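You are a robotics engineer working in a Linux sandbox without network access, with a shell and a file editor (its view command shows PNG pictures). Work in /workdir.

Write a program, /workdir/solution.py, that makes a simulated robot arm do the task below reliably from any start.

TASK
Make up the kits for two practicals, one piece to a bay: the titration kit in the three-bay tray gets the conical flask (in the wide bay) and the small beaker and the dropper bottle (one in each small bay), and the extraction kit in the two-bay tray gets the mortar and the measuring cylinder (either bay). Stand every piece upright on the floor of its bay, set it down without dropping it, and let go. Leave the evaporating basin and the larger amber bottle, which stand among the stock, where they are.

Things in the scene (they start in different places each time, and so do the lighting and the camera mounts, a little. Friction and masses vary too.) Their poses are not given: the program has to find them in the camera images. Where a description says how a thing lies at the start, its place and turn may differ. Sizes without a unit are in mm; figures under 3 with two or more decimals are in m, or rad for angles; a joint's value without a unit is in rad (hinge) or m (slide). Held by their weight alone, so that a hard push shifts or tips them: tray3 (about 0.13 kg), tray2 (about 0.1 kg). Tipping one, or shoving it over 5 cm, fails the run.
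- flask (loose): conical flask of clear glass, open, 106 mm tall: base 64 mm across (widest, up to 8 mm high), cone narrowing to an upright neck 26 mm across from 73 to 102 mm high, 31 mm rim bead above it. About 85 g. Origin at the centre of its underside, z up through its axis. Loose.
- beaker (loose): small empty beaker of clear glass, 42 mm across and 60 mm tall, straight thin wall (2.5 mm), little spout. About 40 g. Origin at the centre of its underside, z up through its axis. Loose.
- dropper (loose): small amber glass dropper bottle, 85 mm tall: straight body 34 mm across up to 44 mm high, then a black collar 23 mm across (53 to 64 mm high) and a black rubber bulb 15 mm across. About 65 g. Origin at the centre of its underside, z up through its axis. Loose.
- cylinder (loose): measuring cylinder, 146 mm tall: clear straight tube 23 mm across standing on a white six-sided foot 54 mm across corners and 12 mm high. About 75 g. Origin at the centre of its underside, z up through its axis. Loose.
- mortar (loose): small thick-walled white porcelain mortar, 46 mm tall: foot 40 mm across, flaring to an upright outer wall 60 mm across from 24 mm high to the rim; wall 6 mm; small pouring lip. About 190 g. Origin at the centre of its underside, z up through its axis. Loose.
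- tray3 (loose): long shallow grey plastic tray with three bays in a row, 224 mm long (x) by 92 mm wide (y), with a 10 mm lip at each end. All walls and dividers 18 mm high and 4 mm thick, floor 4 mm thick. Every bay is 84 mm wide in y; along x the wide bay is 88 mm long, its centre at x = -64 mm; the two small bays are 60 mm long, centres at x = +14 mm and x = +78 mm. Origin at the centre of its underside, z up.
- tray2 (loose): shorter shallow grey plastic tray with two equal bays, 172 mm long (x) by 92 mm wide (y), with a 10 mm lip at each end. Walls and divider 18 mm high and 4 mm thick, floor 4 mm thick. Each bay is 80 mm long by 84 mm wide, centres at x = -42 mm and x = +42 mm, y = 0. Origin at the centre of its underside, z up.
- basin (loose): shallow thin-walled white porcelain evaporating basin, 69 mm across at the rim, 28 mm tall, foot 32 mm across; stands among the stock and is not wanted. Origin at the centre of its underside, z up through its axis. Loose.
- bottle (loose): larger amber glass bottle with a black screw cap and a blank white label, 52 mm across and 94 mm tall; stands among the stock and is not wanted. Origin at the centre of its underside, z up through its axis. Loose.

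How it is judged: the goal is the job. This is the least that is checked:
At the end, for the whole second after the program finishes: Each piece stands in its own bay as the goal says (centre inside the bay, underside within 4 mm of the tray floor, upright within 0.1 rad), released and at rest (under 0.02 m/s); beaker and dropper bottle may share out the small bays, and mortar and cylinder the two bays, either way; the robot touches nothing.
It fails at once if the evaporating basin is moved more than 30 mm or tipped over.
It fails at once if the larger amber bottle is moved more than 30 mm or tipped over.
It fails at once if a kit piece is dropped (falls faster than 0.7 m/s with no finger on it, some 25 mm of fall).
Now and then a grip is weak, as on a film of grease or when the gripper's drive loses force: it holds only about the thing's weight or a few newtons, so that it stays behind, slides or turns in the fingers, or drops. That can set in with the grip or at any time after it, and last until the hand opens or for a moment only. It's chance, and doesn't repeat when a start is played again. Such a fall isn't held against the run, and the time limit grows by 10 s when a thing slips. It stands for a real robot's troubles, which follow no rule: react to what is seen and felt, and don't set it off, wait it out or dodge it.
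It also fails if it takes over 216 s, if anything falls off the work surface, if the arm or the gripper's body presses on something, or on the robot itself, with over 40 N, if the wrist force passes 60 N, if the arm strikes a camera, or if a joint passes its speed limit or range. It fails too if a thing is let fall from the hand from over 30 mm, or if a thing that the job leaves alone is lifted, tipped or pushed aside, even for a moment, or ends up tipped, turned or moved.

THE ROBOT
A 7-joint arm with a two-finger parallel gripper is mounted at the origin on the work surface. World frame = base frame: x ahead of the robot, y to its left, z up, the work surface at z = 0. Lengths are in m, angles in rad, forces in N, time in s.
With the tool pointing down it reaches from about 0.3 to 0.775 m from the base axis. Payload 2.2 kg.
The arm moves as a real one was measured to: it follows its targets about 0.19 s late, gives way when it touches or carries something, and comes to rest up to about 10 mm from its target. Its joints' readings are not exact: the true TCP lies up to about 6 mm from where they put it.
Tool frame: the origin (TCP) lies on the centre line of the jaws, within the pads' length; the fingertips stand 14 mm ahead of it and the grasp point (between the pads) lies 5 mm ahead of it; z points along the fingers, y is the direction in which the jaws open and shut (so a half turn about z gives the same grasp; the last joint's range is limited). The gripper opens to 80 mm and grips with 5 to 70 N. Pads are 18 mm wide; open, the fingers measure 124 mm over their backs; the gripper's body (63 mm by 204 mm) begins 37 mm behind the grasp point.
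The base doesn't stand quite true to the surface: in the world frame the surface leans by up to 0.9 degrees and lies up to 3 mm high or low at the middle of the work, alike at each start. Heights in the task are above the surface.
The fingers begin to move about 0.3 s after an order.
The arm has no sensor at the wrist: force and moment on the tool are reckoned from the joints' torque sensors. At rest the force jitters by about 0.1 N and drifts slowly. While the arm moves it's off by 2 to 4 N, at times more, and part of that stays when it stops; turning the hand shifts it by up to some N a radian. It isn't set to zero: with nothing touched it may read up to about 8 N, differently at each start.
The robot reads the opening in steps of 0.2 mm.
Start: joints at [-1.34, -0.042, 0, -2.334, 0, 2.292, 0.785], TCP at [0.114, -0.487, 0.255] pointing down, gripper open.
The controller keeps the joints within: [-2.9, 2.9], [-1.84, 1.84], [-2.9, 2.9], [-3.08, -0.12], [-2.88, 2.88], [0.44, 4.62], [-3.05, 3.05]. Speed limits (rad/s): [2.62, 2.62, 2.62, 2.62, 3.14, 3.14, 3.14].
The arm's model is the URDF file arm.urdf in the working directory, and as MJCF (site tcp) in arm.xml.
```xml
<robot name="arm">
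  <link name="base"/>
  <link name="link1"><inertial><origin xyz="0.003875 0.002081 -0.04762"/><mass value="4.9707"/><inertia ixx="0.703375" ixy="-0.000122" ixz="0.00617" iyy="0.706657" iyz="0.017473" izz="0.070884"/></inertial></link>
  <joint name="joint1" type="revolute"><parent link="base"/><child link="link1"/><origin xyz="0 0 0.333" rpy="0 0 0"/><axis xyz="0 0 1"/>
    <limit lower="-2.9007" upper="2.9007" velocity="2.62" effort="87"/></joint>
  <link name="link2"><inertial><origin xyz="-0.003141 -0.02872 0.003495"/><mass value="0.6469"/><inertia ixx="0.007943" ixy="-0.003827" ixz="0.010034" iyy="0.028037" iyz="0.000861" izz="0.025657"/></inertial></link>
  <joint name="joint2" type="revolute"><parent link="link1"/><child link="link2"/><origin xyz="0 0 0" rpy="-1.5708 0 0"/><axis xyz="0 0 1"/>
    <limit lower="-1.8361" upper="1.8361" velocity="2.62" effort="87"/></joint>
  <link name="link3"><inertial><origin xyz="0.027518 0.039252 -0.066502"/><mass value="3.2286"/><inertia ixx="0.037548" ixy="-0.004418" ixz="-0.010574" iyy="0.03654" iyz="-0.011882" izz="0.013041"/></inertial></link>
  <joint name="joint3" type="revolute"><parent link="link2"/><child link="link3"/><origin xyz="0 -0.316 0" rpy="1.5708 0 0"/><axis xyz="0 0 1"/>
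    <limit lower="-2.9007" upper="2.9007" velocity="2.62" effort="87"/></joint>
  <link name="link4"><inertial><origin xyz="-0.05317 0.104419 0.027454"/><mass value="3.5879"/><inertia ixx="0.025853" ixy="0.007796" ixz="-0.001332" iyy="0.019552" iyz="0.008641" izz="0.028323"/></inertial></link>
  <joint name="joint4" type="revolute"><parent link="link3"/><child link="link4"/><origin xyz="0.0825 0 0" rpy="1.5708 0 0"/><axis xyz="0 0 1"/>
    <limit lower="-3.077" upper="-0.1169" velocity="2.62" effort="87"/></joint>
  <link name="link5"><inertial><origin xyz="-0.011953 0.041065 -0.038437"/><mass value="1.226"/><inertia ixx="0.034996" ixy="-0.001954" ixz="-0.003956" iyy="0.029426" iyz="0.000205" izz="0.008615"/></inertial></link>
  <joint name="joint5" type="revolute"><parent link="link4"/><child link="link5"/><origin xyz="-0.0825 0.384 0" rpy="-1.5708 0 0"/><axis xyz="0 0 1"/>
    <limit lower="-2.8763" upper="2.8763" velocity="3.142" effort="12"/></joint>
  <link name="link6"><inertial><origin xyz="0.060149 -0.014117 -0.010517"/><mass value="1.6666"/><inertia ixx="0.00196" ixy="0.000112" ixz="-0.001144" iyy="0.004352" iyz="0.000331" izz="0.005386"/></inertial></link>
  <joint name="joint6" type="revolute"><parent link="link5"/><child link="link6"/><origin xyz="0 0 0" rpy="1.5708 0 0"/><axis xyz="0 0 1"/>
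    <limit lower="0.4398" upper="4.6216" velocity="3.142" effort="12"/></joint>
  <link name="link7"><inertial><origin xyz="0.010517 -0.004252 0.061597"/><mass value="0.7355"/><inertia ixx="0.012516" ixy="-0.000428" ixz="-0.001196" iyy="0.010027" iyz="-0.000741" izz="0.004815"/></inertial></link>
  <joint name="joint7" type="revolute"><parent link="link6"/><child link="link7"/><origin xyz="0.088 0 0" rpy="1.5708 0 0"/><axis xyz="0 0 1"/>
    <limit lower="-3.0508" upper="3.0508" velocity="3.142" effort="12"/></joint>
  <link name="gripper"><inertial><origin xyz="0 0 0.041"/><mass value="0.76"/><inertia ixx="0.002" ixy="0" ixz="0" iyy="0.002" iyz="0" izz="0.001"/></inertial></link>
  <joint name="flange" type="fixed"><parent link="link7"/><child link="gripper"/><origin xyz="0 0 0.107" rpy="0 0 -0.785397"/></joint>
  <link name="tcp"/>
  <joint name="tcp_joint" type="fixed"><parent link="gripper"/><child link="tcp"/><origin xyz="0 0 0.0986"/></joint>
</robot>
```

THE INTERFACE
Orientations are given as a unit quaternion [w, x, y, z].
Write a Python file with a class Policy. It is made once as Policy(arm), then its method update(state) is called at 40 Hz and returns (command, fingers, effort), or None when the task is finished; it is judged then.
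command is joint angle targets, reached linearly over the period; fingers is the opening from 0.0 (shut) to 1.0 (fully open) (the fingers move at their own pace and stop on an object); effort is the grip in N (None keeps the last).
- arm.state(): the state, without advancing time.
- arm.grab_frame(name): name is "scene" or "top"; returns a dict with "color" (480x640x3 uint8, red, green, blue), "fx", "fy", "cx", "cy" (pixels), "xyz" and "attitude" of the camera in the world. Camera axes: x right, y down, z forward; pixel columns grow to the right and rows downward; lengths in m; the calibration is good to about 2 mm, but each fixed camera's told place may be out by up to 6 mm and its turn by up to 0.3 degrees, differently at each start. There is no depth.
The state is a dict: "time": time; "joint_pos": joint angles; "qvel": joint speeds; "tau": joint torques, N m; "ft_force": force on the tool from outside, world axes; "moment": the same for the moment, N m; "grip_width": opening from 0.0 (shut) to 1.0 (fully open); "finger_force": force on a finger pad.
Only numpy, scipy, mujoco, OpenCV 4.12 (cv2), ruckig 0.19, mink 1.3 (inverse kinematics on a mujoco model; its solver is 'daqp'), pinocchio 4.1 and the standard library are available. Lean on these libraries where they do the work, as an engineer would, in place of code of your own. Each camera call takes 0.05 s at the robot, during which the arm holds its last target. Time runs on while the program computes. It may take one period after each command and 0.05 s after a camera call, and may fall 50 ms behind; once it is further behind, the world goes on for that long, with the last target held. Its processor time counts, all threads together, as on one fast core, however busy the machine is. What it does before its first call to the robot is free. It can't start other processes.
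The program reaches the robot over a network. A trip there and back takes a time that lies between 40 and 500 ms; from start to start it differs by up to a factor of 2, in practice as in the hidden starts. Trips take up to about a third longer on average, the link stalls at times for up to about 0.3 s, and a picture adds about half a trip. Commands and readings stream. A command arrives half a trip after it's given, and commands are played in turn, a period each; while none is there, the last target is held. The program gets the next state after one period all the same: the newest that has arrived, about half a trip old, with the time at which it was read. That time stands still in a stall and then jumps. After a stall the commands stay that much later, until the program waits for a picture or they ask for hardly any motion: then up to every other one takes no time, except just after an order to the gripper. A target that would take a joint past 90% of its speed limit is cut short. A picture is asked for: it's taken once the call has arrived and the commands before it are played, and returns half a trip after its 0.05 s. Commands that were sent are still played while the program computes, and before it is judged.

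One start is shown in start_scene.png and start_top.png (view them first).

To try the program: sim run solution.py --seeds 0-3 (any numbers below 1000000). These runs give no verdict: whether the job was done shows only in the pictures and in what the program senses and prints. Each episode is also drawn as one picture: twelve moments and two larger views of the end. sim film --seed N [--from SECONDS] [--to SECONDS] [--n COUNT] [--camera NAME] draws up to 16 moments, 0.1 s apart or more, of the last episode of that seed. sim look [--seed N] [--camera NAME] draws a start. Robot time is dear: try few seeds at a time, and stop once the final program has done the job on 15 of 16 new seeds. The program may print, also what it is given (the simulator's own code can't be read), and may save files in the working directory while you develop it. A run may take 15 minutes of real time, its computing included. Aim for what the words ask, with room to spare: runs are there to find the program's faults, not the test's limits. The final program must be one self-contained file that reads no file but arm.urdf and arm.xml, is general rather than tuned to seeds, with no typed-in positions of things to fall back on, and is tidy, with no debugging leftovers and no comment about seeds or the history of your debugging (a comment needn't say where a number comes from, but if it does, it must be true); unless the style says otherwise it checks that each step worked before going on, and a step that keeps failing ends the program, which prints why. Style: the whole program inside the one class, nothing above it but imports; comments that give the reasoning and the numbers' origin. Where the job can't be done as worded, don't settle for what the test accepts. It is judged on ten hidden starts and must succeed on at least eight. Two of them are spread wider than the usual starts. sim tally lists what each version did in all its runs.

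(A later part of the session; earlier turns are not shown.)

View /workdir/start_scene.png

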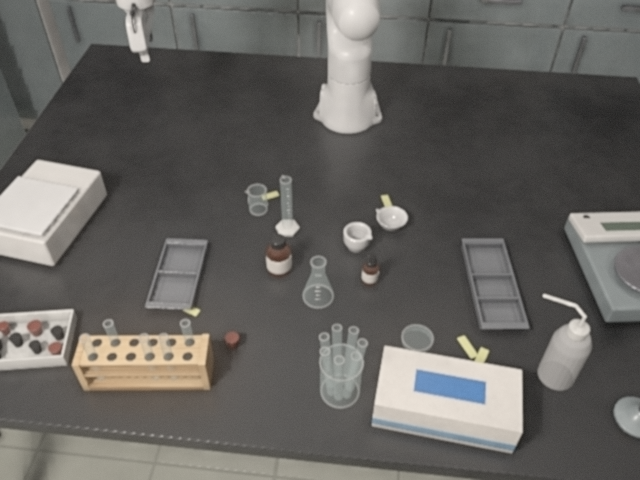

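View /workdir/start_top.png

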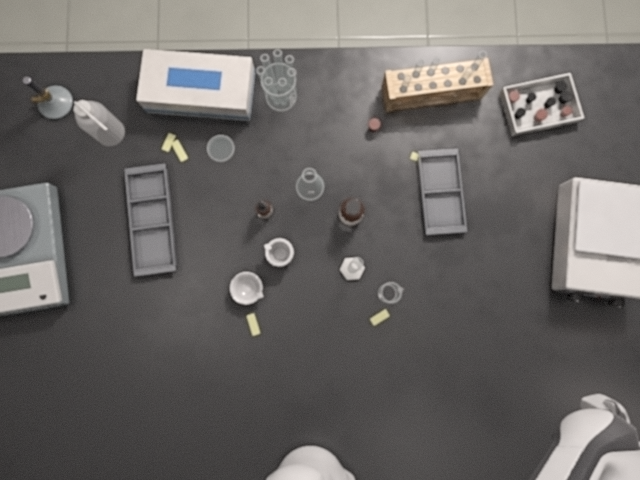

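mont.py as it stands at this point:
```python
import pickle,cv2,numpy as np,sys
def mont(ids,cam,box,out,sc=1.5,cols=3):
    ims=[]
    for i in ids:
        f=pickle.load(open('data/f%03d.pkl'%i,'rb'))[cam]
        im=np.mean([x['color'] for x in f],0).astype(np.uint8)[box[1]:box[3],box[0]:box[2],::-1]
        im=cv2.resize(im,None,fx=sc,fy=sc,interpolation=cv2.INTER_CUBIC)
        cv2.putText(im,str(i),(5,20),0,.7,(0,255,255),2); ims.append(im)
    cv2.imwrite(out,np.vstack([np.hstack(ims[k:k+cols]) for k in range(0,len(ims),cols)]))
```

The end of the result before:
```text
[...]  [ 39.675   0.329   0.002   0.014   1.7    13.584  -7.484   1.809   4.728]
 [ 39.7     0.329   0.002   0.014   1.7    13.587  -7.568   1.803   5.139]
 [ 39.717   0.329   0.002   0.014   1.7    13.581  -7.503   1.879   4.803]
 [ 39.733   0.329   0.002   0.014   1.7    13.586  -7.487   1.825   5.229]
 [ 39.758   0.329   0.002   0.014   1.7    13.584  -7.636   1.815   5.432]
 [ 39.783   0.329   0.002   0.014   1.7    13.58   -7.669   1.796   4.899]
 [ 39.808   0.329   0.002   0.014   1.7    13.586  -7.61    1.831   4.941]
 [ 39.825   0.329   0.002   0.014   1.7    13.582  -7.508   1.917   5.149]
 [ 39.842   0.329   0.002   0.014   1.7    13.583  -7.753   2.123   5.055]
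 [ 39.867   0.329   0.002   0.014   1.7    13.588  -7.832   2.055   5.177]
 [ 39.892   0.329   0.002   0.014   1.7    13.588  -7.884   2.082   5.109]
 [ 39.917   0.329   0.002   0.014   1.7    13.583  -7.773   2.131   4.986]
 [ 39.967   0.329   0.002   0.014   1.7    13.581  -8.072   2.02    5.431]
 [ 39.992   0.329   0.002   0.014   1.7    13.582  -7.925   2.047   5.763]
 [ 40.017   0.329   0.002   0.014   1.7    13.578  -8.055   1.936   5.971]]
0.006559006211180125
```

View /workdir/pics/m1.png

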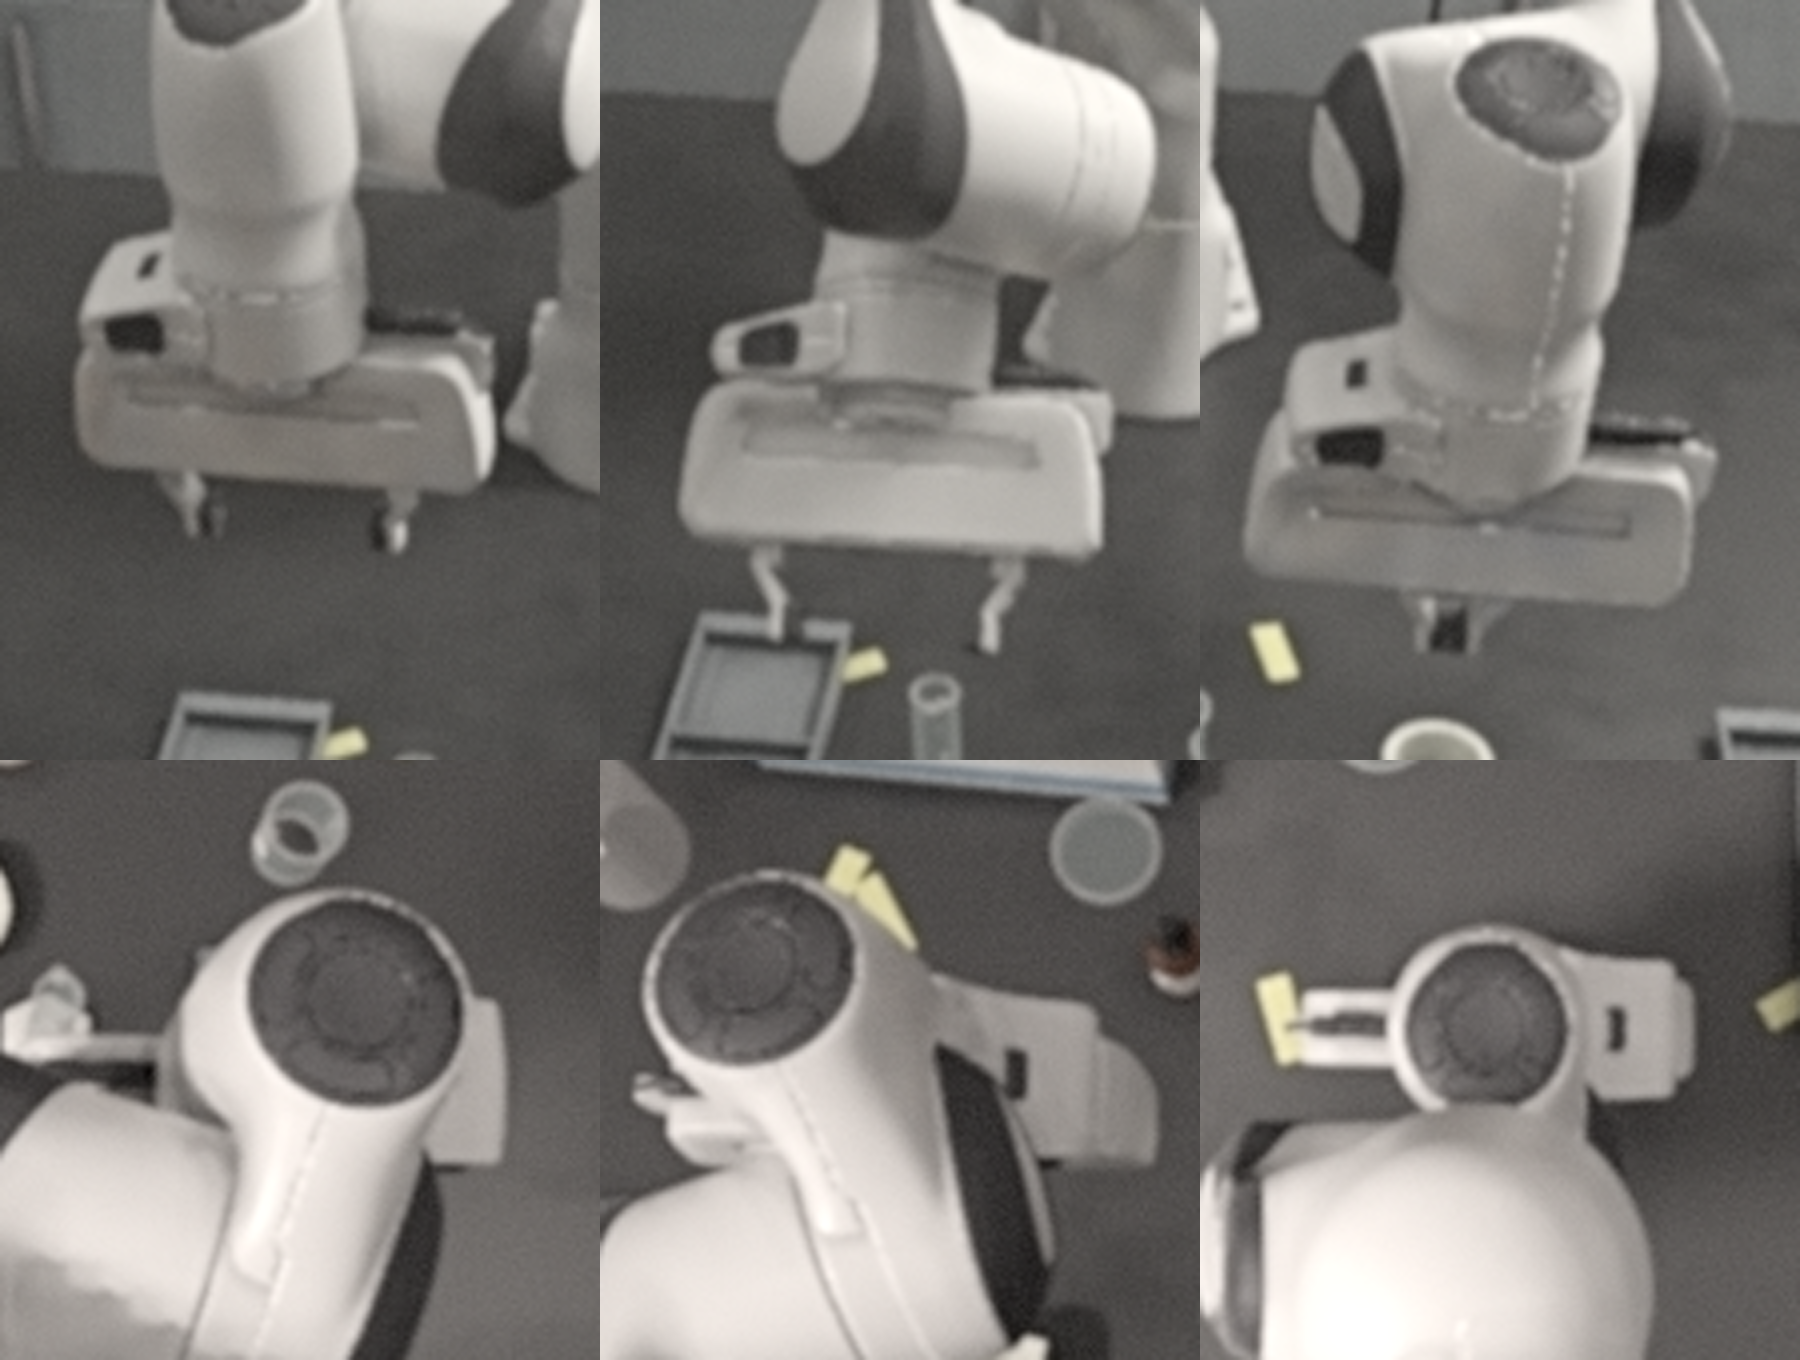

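```bash
cd /workdir; mkdir -p src; cat > src/vis.py <<'E'
    # ------------------------------------------------------------------ cameras

    def view(self, camera, frame):
        """A frame with the two channels that the cues read: brightness, and redness for amber glass."""
        rgb = frame["color"].astype(np.float32)
        red, green, blue = cv2.split(rgb)
        # Redness relative to brightness, so that neither warm light nor glare passes for amber.
        amber = 255 * (red - green) / (red + green + 40)
        self.lens[camera] = frame
        return NS(camera=camera, grey=cv2.GaussianBlur((red + green + blue) / 3, (0, 0), 0.6),
                  amber=cv2.GaussianBlur(amber, (0, 0), 0.8))

    def projection(self, camera, mount=None):
        """Projection matrix and centre of a camera: its told pose plus the calibrated shift and turn."""
        told = self.lens[camera]
        mount = self.mount[camera] if mount is None else mount
        turn = Rotation.from_rotvec(mount[3:]) * Rotation.from_quat(told["attitude"], scalar_first=True)
        centre = told["xyz"] + mount[:3]
        inner = np.array([[told["fx"], 0, told["cx"]], [0, told["fy"], told["cy"]], [0, 0, 1]])
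        return inner @ turn.as_matrix().T @ np.c_[np.eye(3), -centre], centre

    def project(self, camera, points, mount=None):
        matrix = self.projection(camera, mount)[0]
        image = points @ matrix[:, :3].T + matrix[:, 3]
        return image[..., :2] / image[..., 2:]

    def on_surface(self, xy, height=0.0, plane=None):
        """World points at a height above the leaning work surface."""
        xy = np.asarray(xy, float)[..., :2]
        plane = self.plane if plane is None else plane
        z = plane[0] + (xy - self.MIDDLE) @ plane[1:] + height
        return np.concatenate([xy, z[..., None]], axis=-1)

    def surface_frame(self, yaw=0.0):
        lean = Rotation.from_rotvec([self.plane[2], -self.plane[1], 0])
        return (lean * Rotation.from_euler("z", yaw)).as_matrix()

    # ------------------------------------------------------------------ shape cues
    # A cue is a row of probes in the thing's own frame. Each asks whether one point is brighter than
    # two others: either side of a thin line, or twice the same point across an edge.

    @staticmethod
    def cue(channel, points, across, line=False, soft=25.0, weight=1.0, either=False):
        """An edge with its dark side towards `across`, or a bright line with both sides dark."""
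        probes = [points, points + across, points - across] if line else [points - across, points + across]
        return NS(channel=channel, probes=np.stack(probes), soft=soft, weight=weight, either=either)

    def piece_cues(self, name, sight):
        """Cues of a round piece as seen from the direction `sight` (unit vector in its own frame)."""
        angle = np.linspace(0, 2 * np.pi, 24, endpoint=False)
        radial = np.c_[np.cos(angle), np.sin(angle), 0 * angle]
        side = np.cross(sight, [0.001, 0.002, 1])
        side /= np.linalg.norm(side)
        around = radial[:, :1] * side + radial[:, 1:2] * np.cross(sight, side)
        cues = []
        for kind, channel, weight, profile in self.LOOKS[name]:
            z, r = np.array(profile, float).T / 1000
            if kind in ("outline", "hole"):
                # A convex solid of revolution shows, in each direction square to the line of sight,
                # the point of whichever of its rings reaches farthest that way.
                flat = np.hypot(around[:, 0], around[:, 1])[:, None] + 1e-9
                ring = np.argmax(around[:, 2:] * z + flat * r, axis=1)
                points = np.c_[around[:, :2] / flat * r[ring, None], z[ring]]
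                across = around * (0.0025 if kind == "outline" else -0.0025)
                cues.append(self.cue(channel, points, across, weight=weight))
                continue
            # Ring probes step square to the ring as it appears, so foreshortening doesn't narrow them.
            across = np.cross(np.cross([0, 0, 1], radial), sight) * np.sign(sight[2] + 1e-9)
            across /= np.linalg.norm(across, axis=1, keepdims=True) + 1e-9
            points = radial * r[0] + [0, 0, z[0]]
            if kind == "line":
                cues.append(self.cue(channel, points, across * 0.004, line=True, soft=10.0, weight=weight))
            else:
                shown = np.argsort(-radial @ sight)[:10] if kind == "label" else slice(None)
                cues.append(self.cue(channel, points[shown], across[shown] * -0.0025, weight=weight))
        return cues

    def tray_cues(self, name):
        """The tops of a tray's walls and dividers are bright lines; its outer edge may be darker or
        brighter than the bench, which glares in places."""
        bays = self.TRAYS[name]
        half = bays[-1][0] + bays[-1][1] / 2

        def strokes(ends, count):
            rows = [np.linspace((*a, self.WALL), (*b, self.WALL), count) for a, b in ends]
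            return np.concatenate(rows)

        def outward(points, axis, step):
            return np.sign(points) * np.eye(3)[axis] * step

        dividers = strokes([((x + size / 2 + 0.002, -0.034), (x + size / 2 + 0.002, 0.034))
                            for x, size in bays[:-1]], 6)
        sides = strokes([((-half, y), (half, y)) for y in (-0.044, 0.044)], 12)
        inner = strokes([((x, -0.034), (x, 0.034)) for x in (-half, half)], 5)
        lips = strokes([((x, -0.04), (x, 0.04)) for x in (-half - 0.014, half + 0.014)], 5)
        return [self.cue("grey", dividers, np.array([0.004, 0, 0]), line=True, soft=10.0),
                self.cue("grey", sides - outward(sides, 1, 0.002), outward(sides, 1, -0.002), soft=10.0),
                self.cue("grey", sides + outward(sides, 1, 0.002), outward(sides, 1, 0.002), either=True),
                self.cue("grey", inner, outward(inner, 0, -0.002), soft=10.0),
                self.cue("grey", lips, outward(lips, 0, 0.002), either=True)]

    def cues(self, name, sight):
        if name in self.TRAYS:
            return self.tray_cues(name)
        return self.cap_cues() if name == "cap" else self.piece_cues(name, sight)

    def match(self, view, name, places, frame):
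        """How well the picture shows the thing with its origin at each of `places` (0 none, 1 full).
        Each probe's contrast saturates, so that a faint whole shape beats a strong partial one."""
        matrix, centre = self.projection(view.camera)
        sight = (centre - places.mean(axis=0)) @ frame
        origins = (places @ matrix[:, :3].T + matrix[:, 3]).astype(np.float32)
        total, weights = 0.0, 0.0
        for cue in self.cues(name, sight / np.linalg.norm(sight)):
            steps = (cue.probes.reshape(-1, 3) @ (matrix[:, :3] @ frame).T).astype(np.float32)
            u, v, w = (origins[:, k, None] + steps[:, k] for k in range(3))
            seen = cv2.remap(getattr(view, cue.channel), u / w, v / w, cv2.INTER_LINEAR,
                             borderMode=cv2.BORDER_REPLICATE).reshape(len(places), len(cue.probes), -1)
            contrast = seen[:, 0] - np.maximum(seen[:, 1], seen[:, -1])
            contrast = np.abs(contrast) if cue.either else np.maximum(contrast, -0.3 * cue.soft)
            total = total + cue.weight * (contrast / (np.abs(contrast) + cue.soft)).mean(axis=1)
            weights += cue.weight
        return total / weights

    @staticmethod
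    def lattice(reach, step):
        ticks = np.arange(-round(reach / step), round(reach / step) + 1) * step
        return np.stack(np.meshgrid(ticks, ticks, indexing="ij"), axis=-1).reshape(-1, 2)

    def refine(self, views, name, place, frame, reach):
        """Best match within `reach` of a place, searched level with the surface; returns (place, score)."""
        for span, step in ((reach, 0.0015), (0.0018, 0.0003)):
            places = place + self.lattice(span, step) @ self.surface_frame()[:, :2].T
            score = np.mean([self.match(view, name, places, frame) for view in views], axis=0)
            place = places[score.argmax()]
        return place, score.max()

    def refine_tray(self, views, name, place, yaw, reach):
        for turns in (np.arange(-2, 3) * 0.025, np.arange(-2, 3) * 0.006):
            fits = [self.refine(views, name, place, self.surface_frame(yaw + turn), reach) for turn in turns]
            best = int(np.argmax([score for _, score in fits]))
            (place, score), yaw, reach = fits[best], yaw + turns[best], 0.003
        return place, yaw, score

    # ------------------------------------------------------------------ finding things

    def search_area(self, step):
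        """Bench places that the arm reaches in front of it, in tiles small enough to share a line of sight."""
        tile = self.lattice(0.06, step)
        tiles = [tile + (x, y) for x in np.arange(0.30, 0.80, 0.12) for y in np.arange(-0.42, 0.43, 0.12)]
        tiles = [xy[np.abs(np.linalg.norm(xy, axis=1) - 0.54) < 0.27] for xy in tiles]
        return [self.on_surface(xy) for xy in tiles if len(xy)]

    def piece_candidates(self, views, name, slack):
        """Likely places of a standing piece, best first. Either camera may propose one, since glare
        can hide glass from the other; both then score it, each within `slack` of the proposal."""
        frame, tiles = self.surface_frame(), self.search_area(0.003)
        places, found = np.concatenate(tiles), []
        for proposer in views:
            score = np.concatenate([self.match(proposer, name, tile, frame) for tile in tiles])
            for _ in range(4):
                peak = places[score.argmax()]
                score[np.linalg.norm(places - peak, axis=1) < 0.02] = -1
                fits = {view.camera: self.refine([view], name, peak, frame, 0.003 if view is proposer else slack)
                        for view in views}
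                found.append(NS(name=name, fits=fits, place=fits[proposer.camera][0], yaw=0.0,
                                score=np.mean([fit[1] for fit in fits.values()])))
        return sorted(found, key=lambda candidate: -candidate.score)

    def tray_candidates(self, views, name):
        """Trays have long straight edges, so pairs of them a tray's width apart propose the poses."""
        top = views[0]
        matrix = self.projection(top.camera)[0]
        rim = np.c_[np.r_[np.eye(2), [self.plane[1:]]], self.on_surface([0, 0], self.WALL)]
        to_bench = np.linalg.inv(matrix @ np.r_[rim, [[0, 0, 1]]])
        lines = cv2.createLineSegmentDetector().detect(np.uint8(top.grey))[0]
        ends = cv2.perspectiveTransform(lines.reshape(-1, 2, 2), to_bench)
        frames, found = [], []
        for a, b in ends:
            length, middle = np.linalg.norm(b - a), (a + b) / 2
            if not (0.05 < length < 0.27 and middle[0] > 0.2 and np.linalg.norm(middle) < 0.82):
                continue
            along = (b - a) / length
            offsets = np.array([(s, side * t) for s in np.arange(-0.1, 0.1, 0.003)
                                for side in (-1, 1) for t in (0.040, 0.043, 0.046)])
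            places = self.on_surface(middle + offsets @ [along, (-along[1], along[0])])
            for yaw in np.arctan2(along[1], along[0]) + np.array([0, np.pi]):
                score = self.match(top, name, places, self.surface_frame(yaw))
                frames.append((score.max(), places[score.argmax()], yaw))
        for _, place, yaw in sorted(frames, key=lambda pose: -pose[0]):
            if len(found) < 3 and all(np.linalg.norm(place - other.place) > 0.01 or np.cos(yaw - other.yaw) < 0
                                      for other in found):
                place, yaw, score = self.refine_tray([top], name, place, yaw, 0.005)
                fits = {view.camera: self.refine([view], name, place, self.surface_frame(yaw),
                                                 0.002 if view is top else 0.02) for view in views}
                found.append(NS(name=name, fits=fits, place=place, yaw=yaw,
                                score=np.mean([fit[1] for fit in fits.values()])))
        return sorted(found, key=lambda candidate: -candidate.score)
E
cat > vt.py <<'E'
import numpy as np,cv2,pickle,time,sys
from types import SimpleNamespace as NS
from scipy.spatial.transform import Rotation
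np.set_printoptions(precision=3,suppress=True,linewidth=190)
head='''class V:
    MIDDLE=np.array([.55,0]); WALL=.018
    TRAYS={"tray3":[(-.064,.088),(.014,.06),(.078,.06)],"tray2":[(-.042,.08),(.042,.08)]}
    LOOKS={
     "flask":[("line","grey",1,[(2,30.5)]),("line","grey",1,[(104,13.5)])],
     "beaker":[("line","grey",1,[(2,19.5)]),("line","grey",1,[(59,20.5)])],
     "cylinder":[("line","grey",1,[(145,11)]),("outline","grey",1.5,[(0,24.5),(12,24.5)])],
     "mortar":[("outline","grey",2,[(0,20),(24,30),(46,30)]),("inner","grey",1,[(46,24)])],
     "basin":[("outline","grey",3,[(0,16),(27,34.5)]),("inner","grey",1,[(28,31)])],
     "dropper":[("outline","amber",2,[(32,17),(44,17),(52,10)]),("hole","amber",1,[(55,10),(64,10),(80,7)]),("label","grey",1,[(32,17)])],
     "bottle":[("outline","amber",2,[(46,26),(62,26),(76,14)]),("hole","amber",1,[(78,15),(94,15)]),("label","grey",1,[(46,26)])]}
    def __init__(s):
        s.lens={}; s.mount={c:np.zeros(6) for c in ("top","scene")}; s.plane=np.zeros(3)
'''
exec(head+open('src/vis.py').read())
def load(i,v):
    f=pickle.load(open('data/f%03d.pkl'%i,'rb'))
    return [v.view(c,f[c][0]) for c in ('top','scene')]
def one(i):
    cv2.setNumThreads(1)
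    v=V(); W=load(i,v); t=time.process_time(); out={}
    for n in V.LOOKS: out[n]=v.piece_candidates(W,n,.02)
    t1=time.process_time()
    for n in V.TRAYS: out[n]=v.tray_candidates(W,n)
    s='%2d %.1f %.1f '%(i,t1-t,time.process_time()-t1)
    for n,c in out.items():
        b=c[0]; o=[k.score for k in c if np.linalg.norm(k.place-b.place)>.03 or np.cos(k.yaw-b.yaw)<0]+[0]
        s+='|%s %2d %2d (%2d>%2d) '%(n[:3],100*b.fits['top'][1],100*b.fits['scene'][1],100*b.score,100*o[0])
    return s,out
if __name__=='__main__':
    from multiprocessing import Pool
    R=Pool(4).map(one,range(24))
    for s,o in R: print(s)
    pickle.dump([o for s,o in R],open('data/det.pkl','wb'))
    for s,o in R[:8]: print(np.array([(c[0].fits['scene'][0]-c[0].fits['top'][0])[:2]*1e3 for c in o.values()]).T.round(1))
E
OMP_NUM_THREADS=1 python vt.py
```

```text
 0 1.4 0.3 |fla 45 64 (55> 8) |bea 15 52 (34> 5) |cyl 50 70 (60>28) |mor 73 58 (65>38) |bas 57 53 (55>39) |dro 29 27 (28>27) |bot 31 24 (27>15) |tra 60 37 (48>45) |tra 57 40 (49>49) 
 1 1.3 0.3 |fla 40 62 (51>16) |bea 22 62 (42> 4) |cyl 61 30 (45>27) |mor 72 55 (63>31) |bas 58 50 (54>45) |dro 27 31 (29>28) |bot 34 31 (33>17) |tra 57 32 (45>42) |tra 55 38 (47>47) 
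 2 1.6 0.6 |fla 33 58 (45> 7) |bea 32 53 (42> 5) |cyl 70 72 (71>29) |mor 71 62 (67>42) |bas 55 54 (55>45) |dro 28 34 (31>24) |bot 35 34 (34>15) |tra 50 43 (47>45) |tra 47 41 (44>44) 
 3 1.3 0.4 |fla 30 53 (42> 6) |bea 41 44 (42> 6) |cyl 40 65 (53>29) |mor 73 54 (64>40) |bas 56 55 (56>47) |dro 26 33 (29>28) |bot 33 33 (33>15) |tra 56 41 (48>47) |tra 45 46 (45>45) 
 4 1.7 0.3 |fla 38 11 (24>11) |bea 19 61 (40> 6) |cyl 49 43 (46>22) |mor 70 48 (59>41) |bas 55 51 (53>41) |dro 23 24 (23>23) |bot 35 26 (30>16) |tra 53 38 (46>44) |tra 52 30 (41>41) 
 5 1.3 0.3 |fla 44 64 (54> 8) |bea 37 63 (50> 8) |cyl 39 70 (55>27) |mor 70 57 (64>35) |bas 58 55 (57>46) |dro 26 30 (28>28) |bot 32 32 (32>15) |tra 59 38 (48>45) |tra 56 40 (48>48) 
 6 1.7 0.4 |fla 38 66 (52> 7) |bea 20 38 (29> 4) |cyl 59 71 (65>21) |mor 71 32 (51>37) |bas 57 30 (43>39) |dro 27 26 (27>22) |bot 31 27 (29>18) |tra 50 37 (44>42) |tra 62 42 (52>52) 
 7 1.6 0.3 |fla 54 51 (53> 9) |bea 42 50 (46> 6) |cyl 65 65 (65>25) |mor 72 54 (63>37) |bas 57 54 (56>43) |dro 25 34 (29>29) |bot 34 33 (34>14) |tra 52 33 (43>40) |tra 50 46 (48>48) 
 8 1.5 0.3 |fla 35 57 (46>19) |bea 34 52 (43> 5) |cyl 43 61 (52>28) |mor 72 47 (59>32) |bas 56 55 (55>42) |dro 29 30 (30>28) |bot 35 31 (33>15) |tra 60 41 (50>45) |tra 59 35 (47>47) 
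 9 1.3 0.3 |fla 33 64 (48> 9) |bea 29 56 (43> 9) |cyl 42 70 (56>29) |mor 69 60 (65>39) |bas 57 55 (56>48) |dro 29 33 (31>29) |bot 34 33 (34>16) |tra 57 44 (51>47) |tra 60 41 (50>50) 
10 1.3 0.3 |fla 34 48 (41>14) |bea 15 61 (38> 6) |cyl 44 68 (56>28) |mor 70 58 (64>33) |bas 56 55 (55>48) |dro 26 25 (26>24) |bot 31 27 (29>17) |tra 59 42 (50>47) |tra 56 38 (47>47) 
11 1.8 0.4 |fla 34 58 (46> 7) |bea 21  0 (10> 6) |cyl 63 10 (37>22) |mor 69 47 (58>36) |bas 56 51 (53>39) |dro 23 32 (27>24) |bot 31 32 (32>16) |tra 51 37 (44>42) |tra 49 35 (42>42) 
12 1.3 0.3 |fla 41 54 (48>19) |bea 38 64 (51> 5) |cyl 58 67 (63>29) |mor 72 52 (62>42) |bas 56 57 (57>44) |dro 29 34 (31>28) |bot 34 35 (35>15) |tra 49 44 (46>46) |tra 45 38 (42>42) 
13 1.8 0.4 |fla 33 63 (48>10) |bea 31 62 (47> 7) |cyl 41 70 (56>27) |mor 70 56 (63>40) |bas 55 57 (56>44) |dro 24 32 (28>26) |bot 31 33 (32>14) |tra 57 33 (45>43) |tra 42 42 (42>42) 
14 1.3 0.3 |fla 46 57 (52>10) |bea 35 44 (40> 8) |cyl 62 70 (66>30) |mor 72 56 (64>38) |bas 54 55 (55>44) |dro 27 29 (28>27) |bot 34 31 (32>14) |tra 52 39 (45>41) |tra 52 47 (49>49) 
15 1.4 0.3 |fla 42 54 (48>10) |bea 33 52 (42> 7) |cyl 53 71 (62>28) |mor 71 53 (62>32) |bas 52 56 (54>44) |dro 21 32 (27>26) |bot 26 32 (29>14) |tra 45 38 (42>40) |tra 53 40 (47>47) 
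16 1.3 0.3 |fla 30 60 (45>17) |bea 32 57 (45> 7) |cyl 42 70 (56>28) |mor 72 55 (63>31) |bas 58 56 (57>45) |dro 28 32 (30>26) |bot 34 24 (29>15) |tra 60 41 (51>47) |tra 53 41 (47>47) 
17 1.4 0.4 |fla 38 62 (50>17) |bea 28 57 (42> 6) |cyl 39 70 (54>25) |mor 70 59 (64>38) |bas 56 57 (56>46) |dro 26 32 (29>27) |bot 32 32 (32>16) |tra 52 42 (47>42) |tra 57 40 (49>49) 
18 1.4 0.3 |fla 21 13 (17>11) |bea 16 -2 ( 6> 3) |cyl 64 55 (59>20) |mor 70 37 (54>32) |bas 53 44 (49>40) |dro 25 27 (26>23) |bot 28 29 (28>18) |tra 48 39 (43>43) |tra 56 37 (47>47) 
19 1.3 0.3 |fla 36 61 (49> 7) |bea 29 58 (44> 8) |cyl 59 72 (65>26) |mor 69 61 (65>38) |bas 57 53 (55>42) |dro 24 33 (29>26) |bot 31 33 (32>15) |tra 42 43 (43>43) |tra 54 37 (45>45) 
20 1.9 0.4 |fla 32 67 (50> 9) |bea 34 33 (33> 6) |cyl 44 65 (54>23) |mor 71 46 (59>32) |bas 53 51 (52>45) |dro 25 33 (29>25) |bot 34 33 (34>16) |tra 51 37 (44>40) |tra 53 35 (44>44) 
21 1.8 0.5 |fla 48 62 (55>11) |bea 33 36 (34> 5) |cyl 64 59 (62>30) |mor 72 60 (66>34) |bas 55 55 (55>44) |dro 23 36 (30>20) |bot 29 36 (33>13) |tra 45 48 (46>44) |tra 52 41 (46>46) 
22 1.5 0.7 |fla 49 50 (50> 6) |bea 49 50 (50> 6) |cyl 64 69 (67>26) |mor 73 57 (65>35) |bas 56 52 (54>44) |dro 26 31 (28>27) |bot 31 31 (31>14) |tra 57 36 (46>40) |tra 58 32 (45>45) 
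23 1.3 0.3 |fla 49 52 (51> 9) |bea 32 32 (32> 6) |cyl 62 63 (62>27) |mor 73 55 (64>33) |bas 57 54 (55>45) |dro 26 32 (29>29) |bot 31 34 (33>14) |tra 46 44 (45>43) |tra 49 36 (42>42) 
[[-18.3 -17.7 -17.4 -15.9 -19.5 -21.3 -22.2 -15.9 -14.1]
 [  0.6  -0.9  -1.5   1.2   1.8 -10.8  -0.9  -0.6   3.9]]
[[  9.3   9.6  10.8  11.1   7.2   4.2   2.7  17.4  10.5]
 [-10.8 -10.8 -11.4 -10.5  -8.4 -11.1 -11.1 -12.9 -10.2]]
[[ -6.9  -4.2  -6.   -4.5  -9.3  -9.  -12.9  -7.5  -3.6]
 [  7.5   5.7   6.6   4.8   7.5   8.4   6.   10.8   3.6]]
[[ 1.2  1.2  1.8  1.5  2.1 -5.1 -2.1 -0.3  3. ]
 [ 1.5  3.6  3.6  2.4  3.   7.8  0.3  4.8  0.6]]
[[-12.6  -7.5 -12.   -8.4  -7.5 -18.6 -20.4  -7.2 -10.2]
 [ -6.   -2.4  -4.5  -3.   -4.8 -13.5  -6.9  -1.5  -9. ]]
[[-2.7 -1.5 -4.8  0.3 -5.4 -9.  -9.3 -1.2  1.2]
 [-4.8 -5.1 -6.6 -4.5 -6.3  1.8 -5.1 -9.  -3.9]]
[[ 3.3  7.8  4.8  7.2  3.3  0.3 -2.1  6.6  9.3]
 [-0.6  0.6 -0.9  0.   1.2 -0.6 -1.2  0.   0.9]]
[[-11.1  -9.3 -10.2  -6.9 -12.3 -14.7 -15.9  -5.1 -12.9]
 [  5.1   6.3   6.6   6.    6.9  12.    4.5   8.7   5.4]]
```

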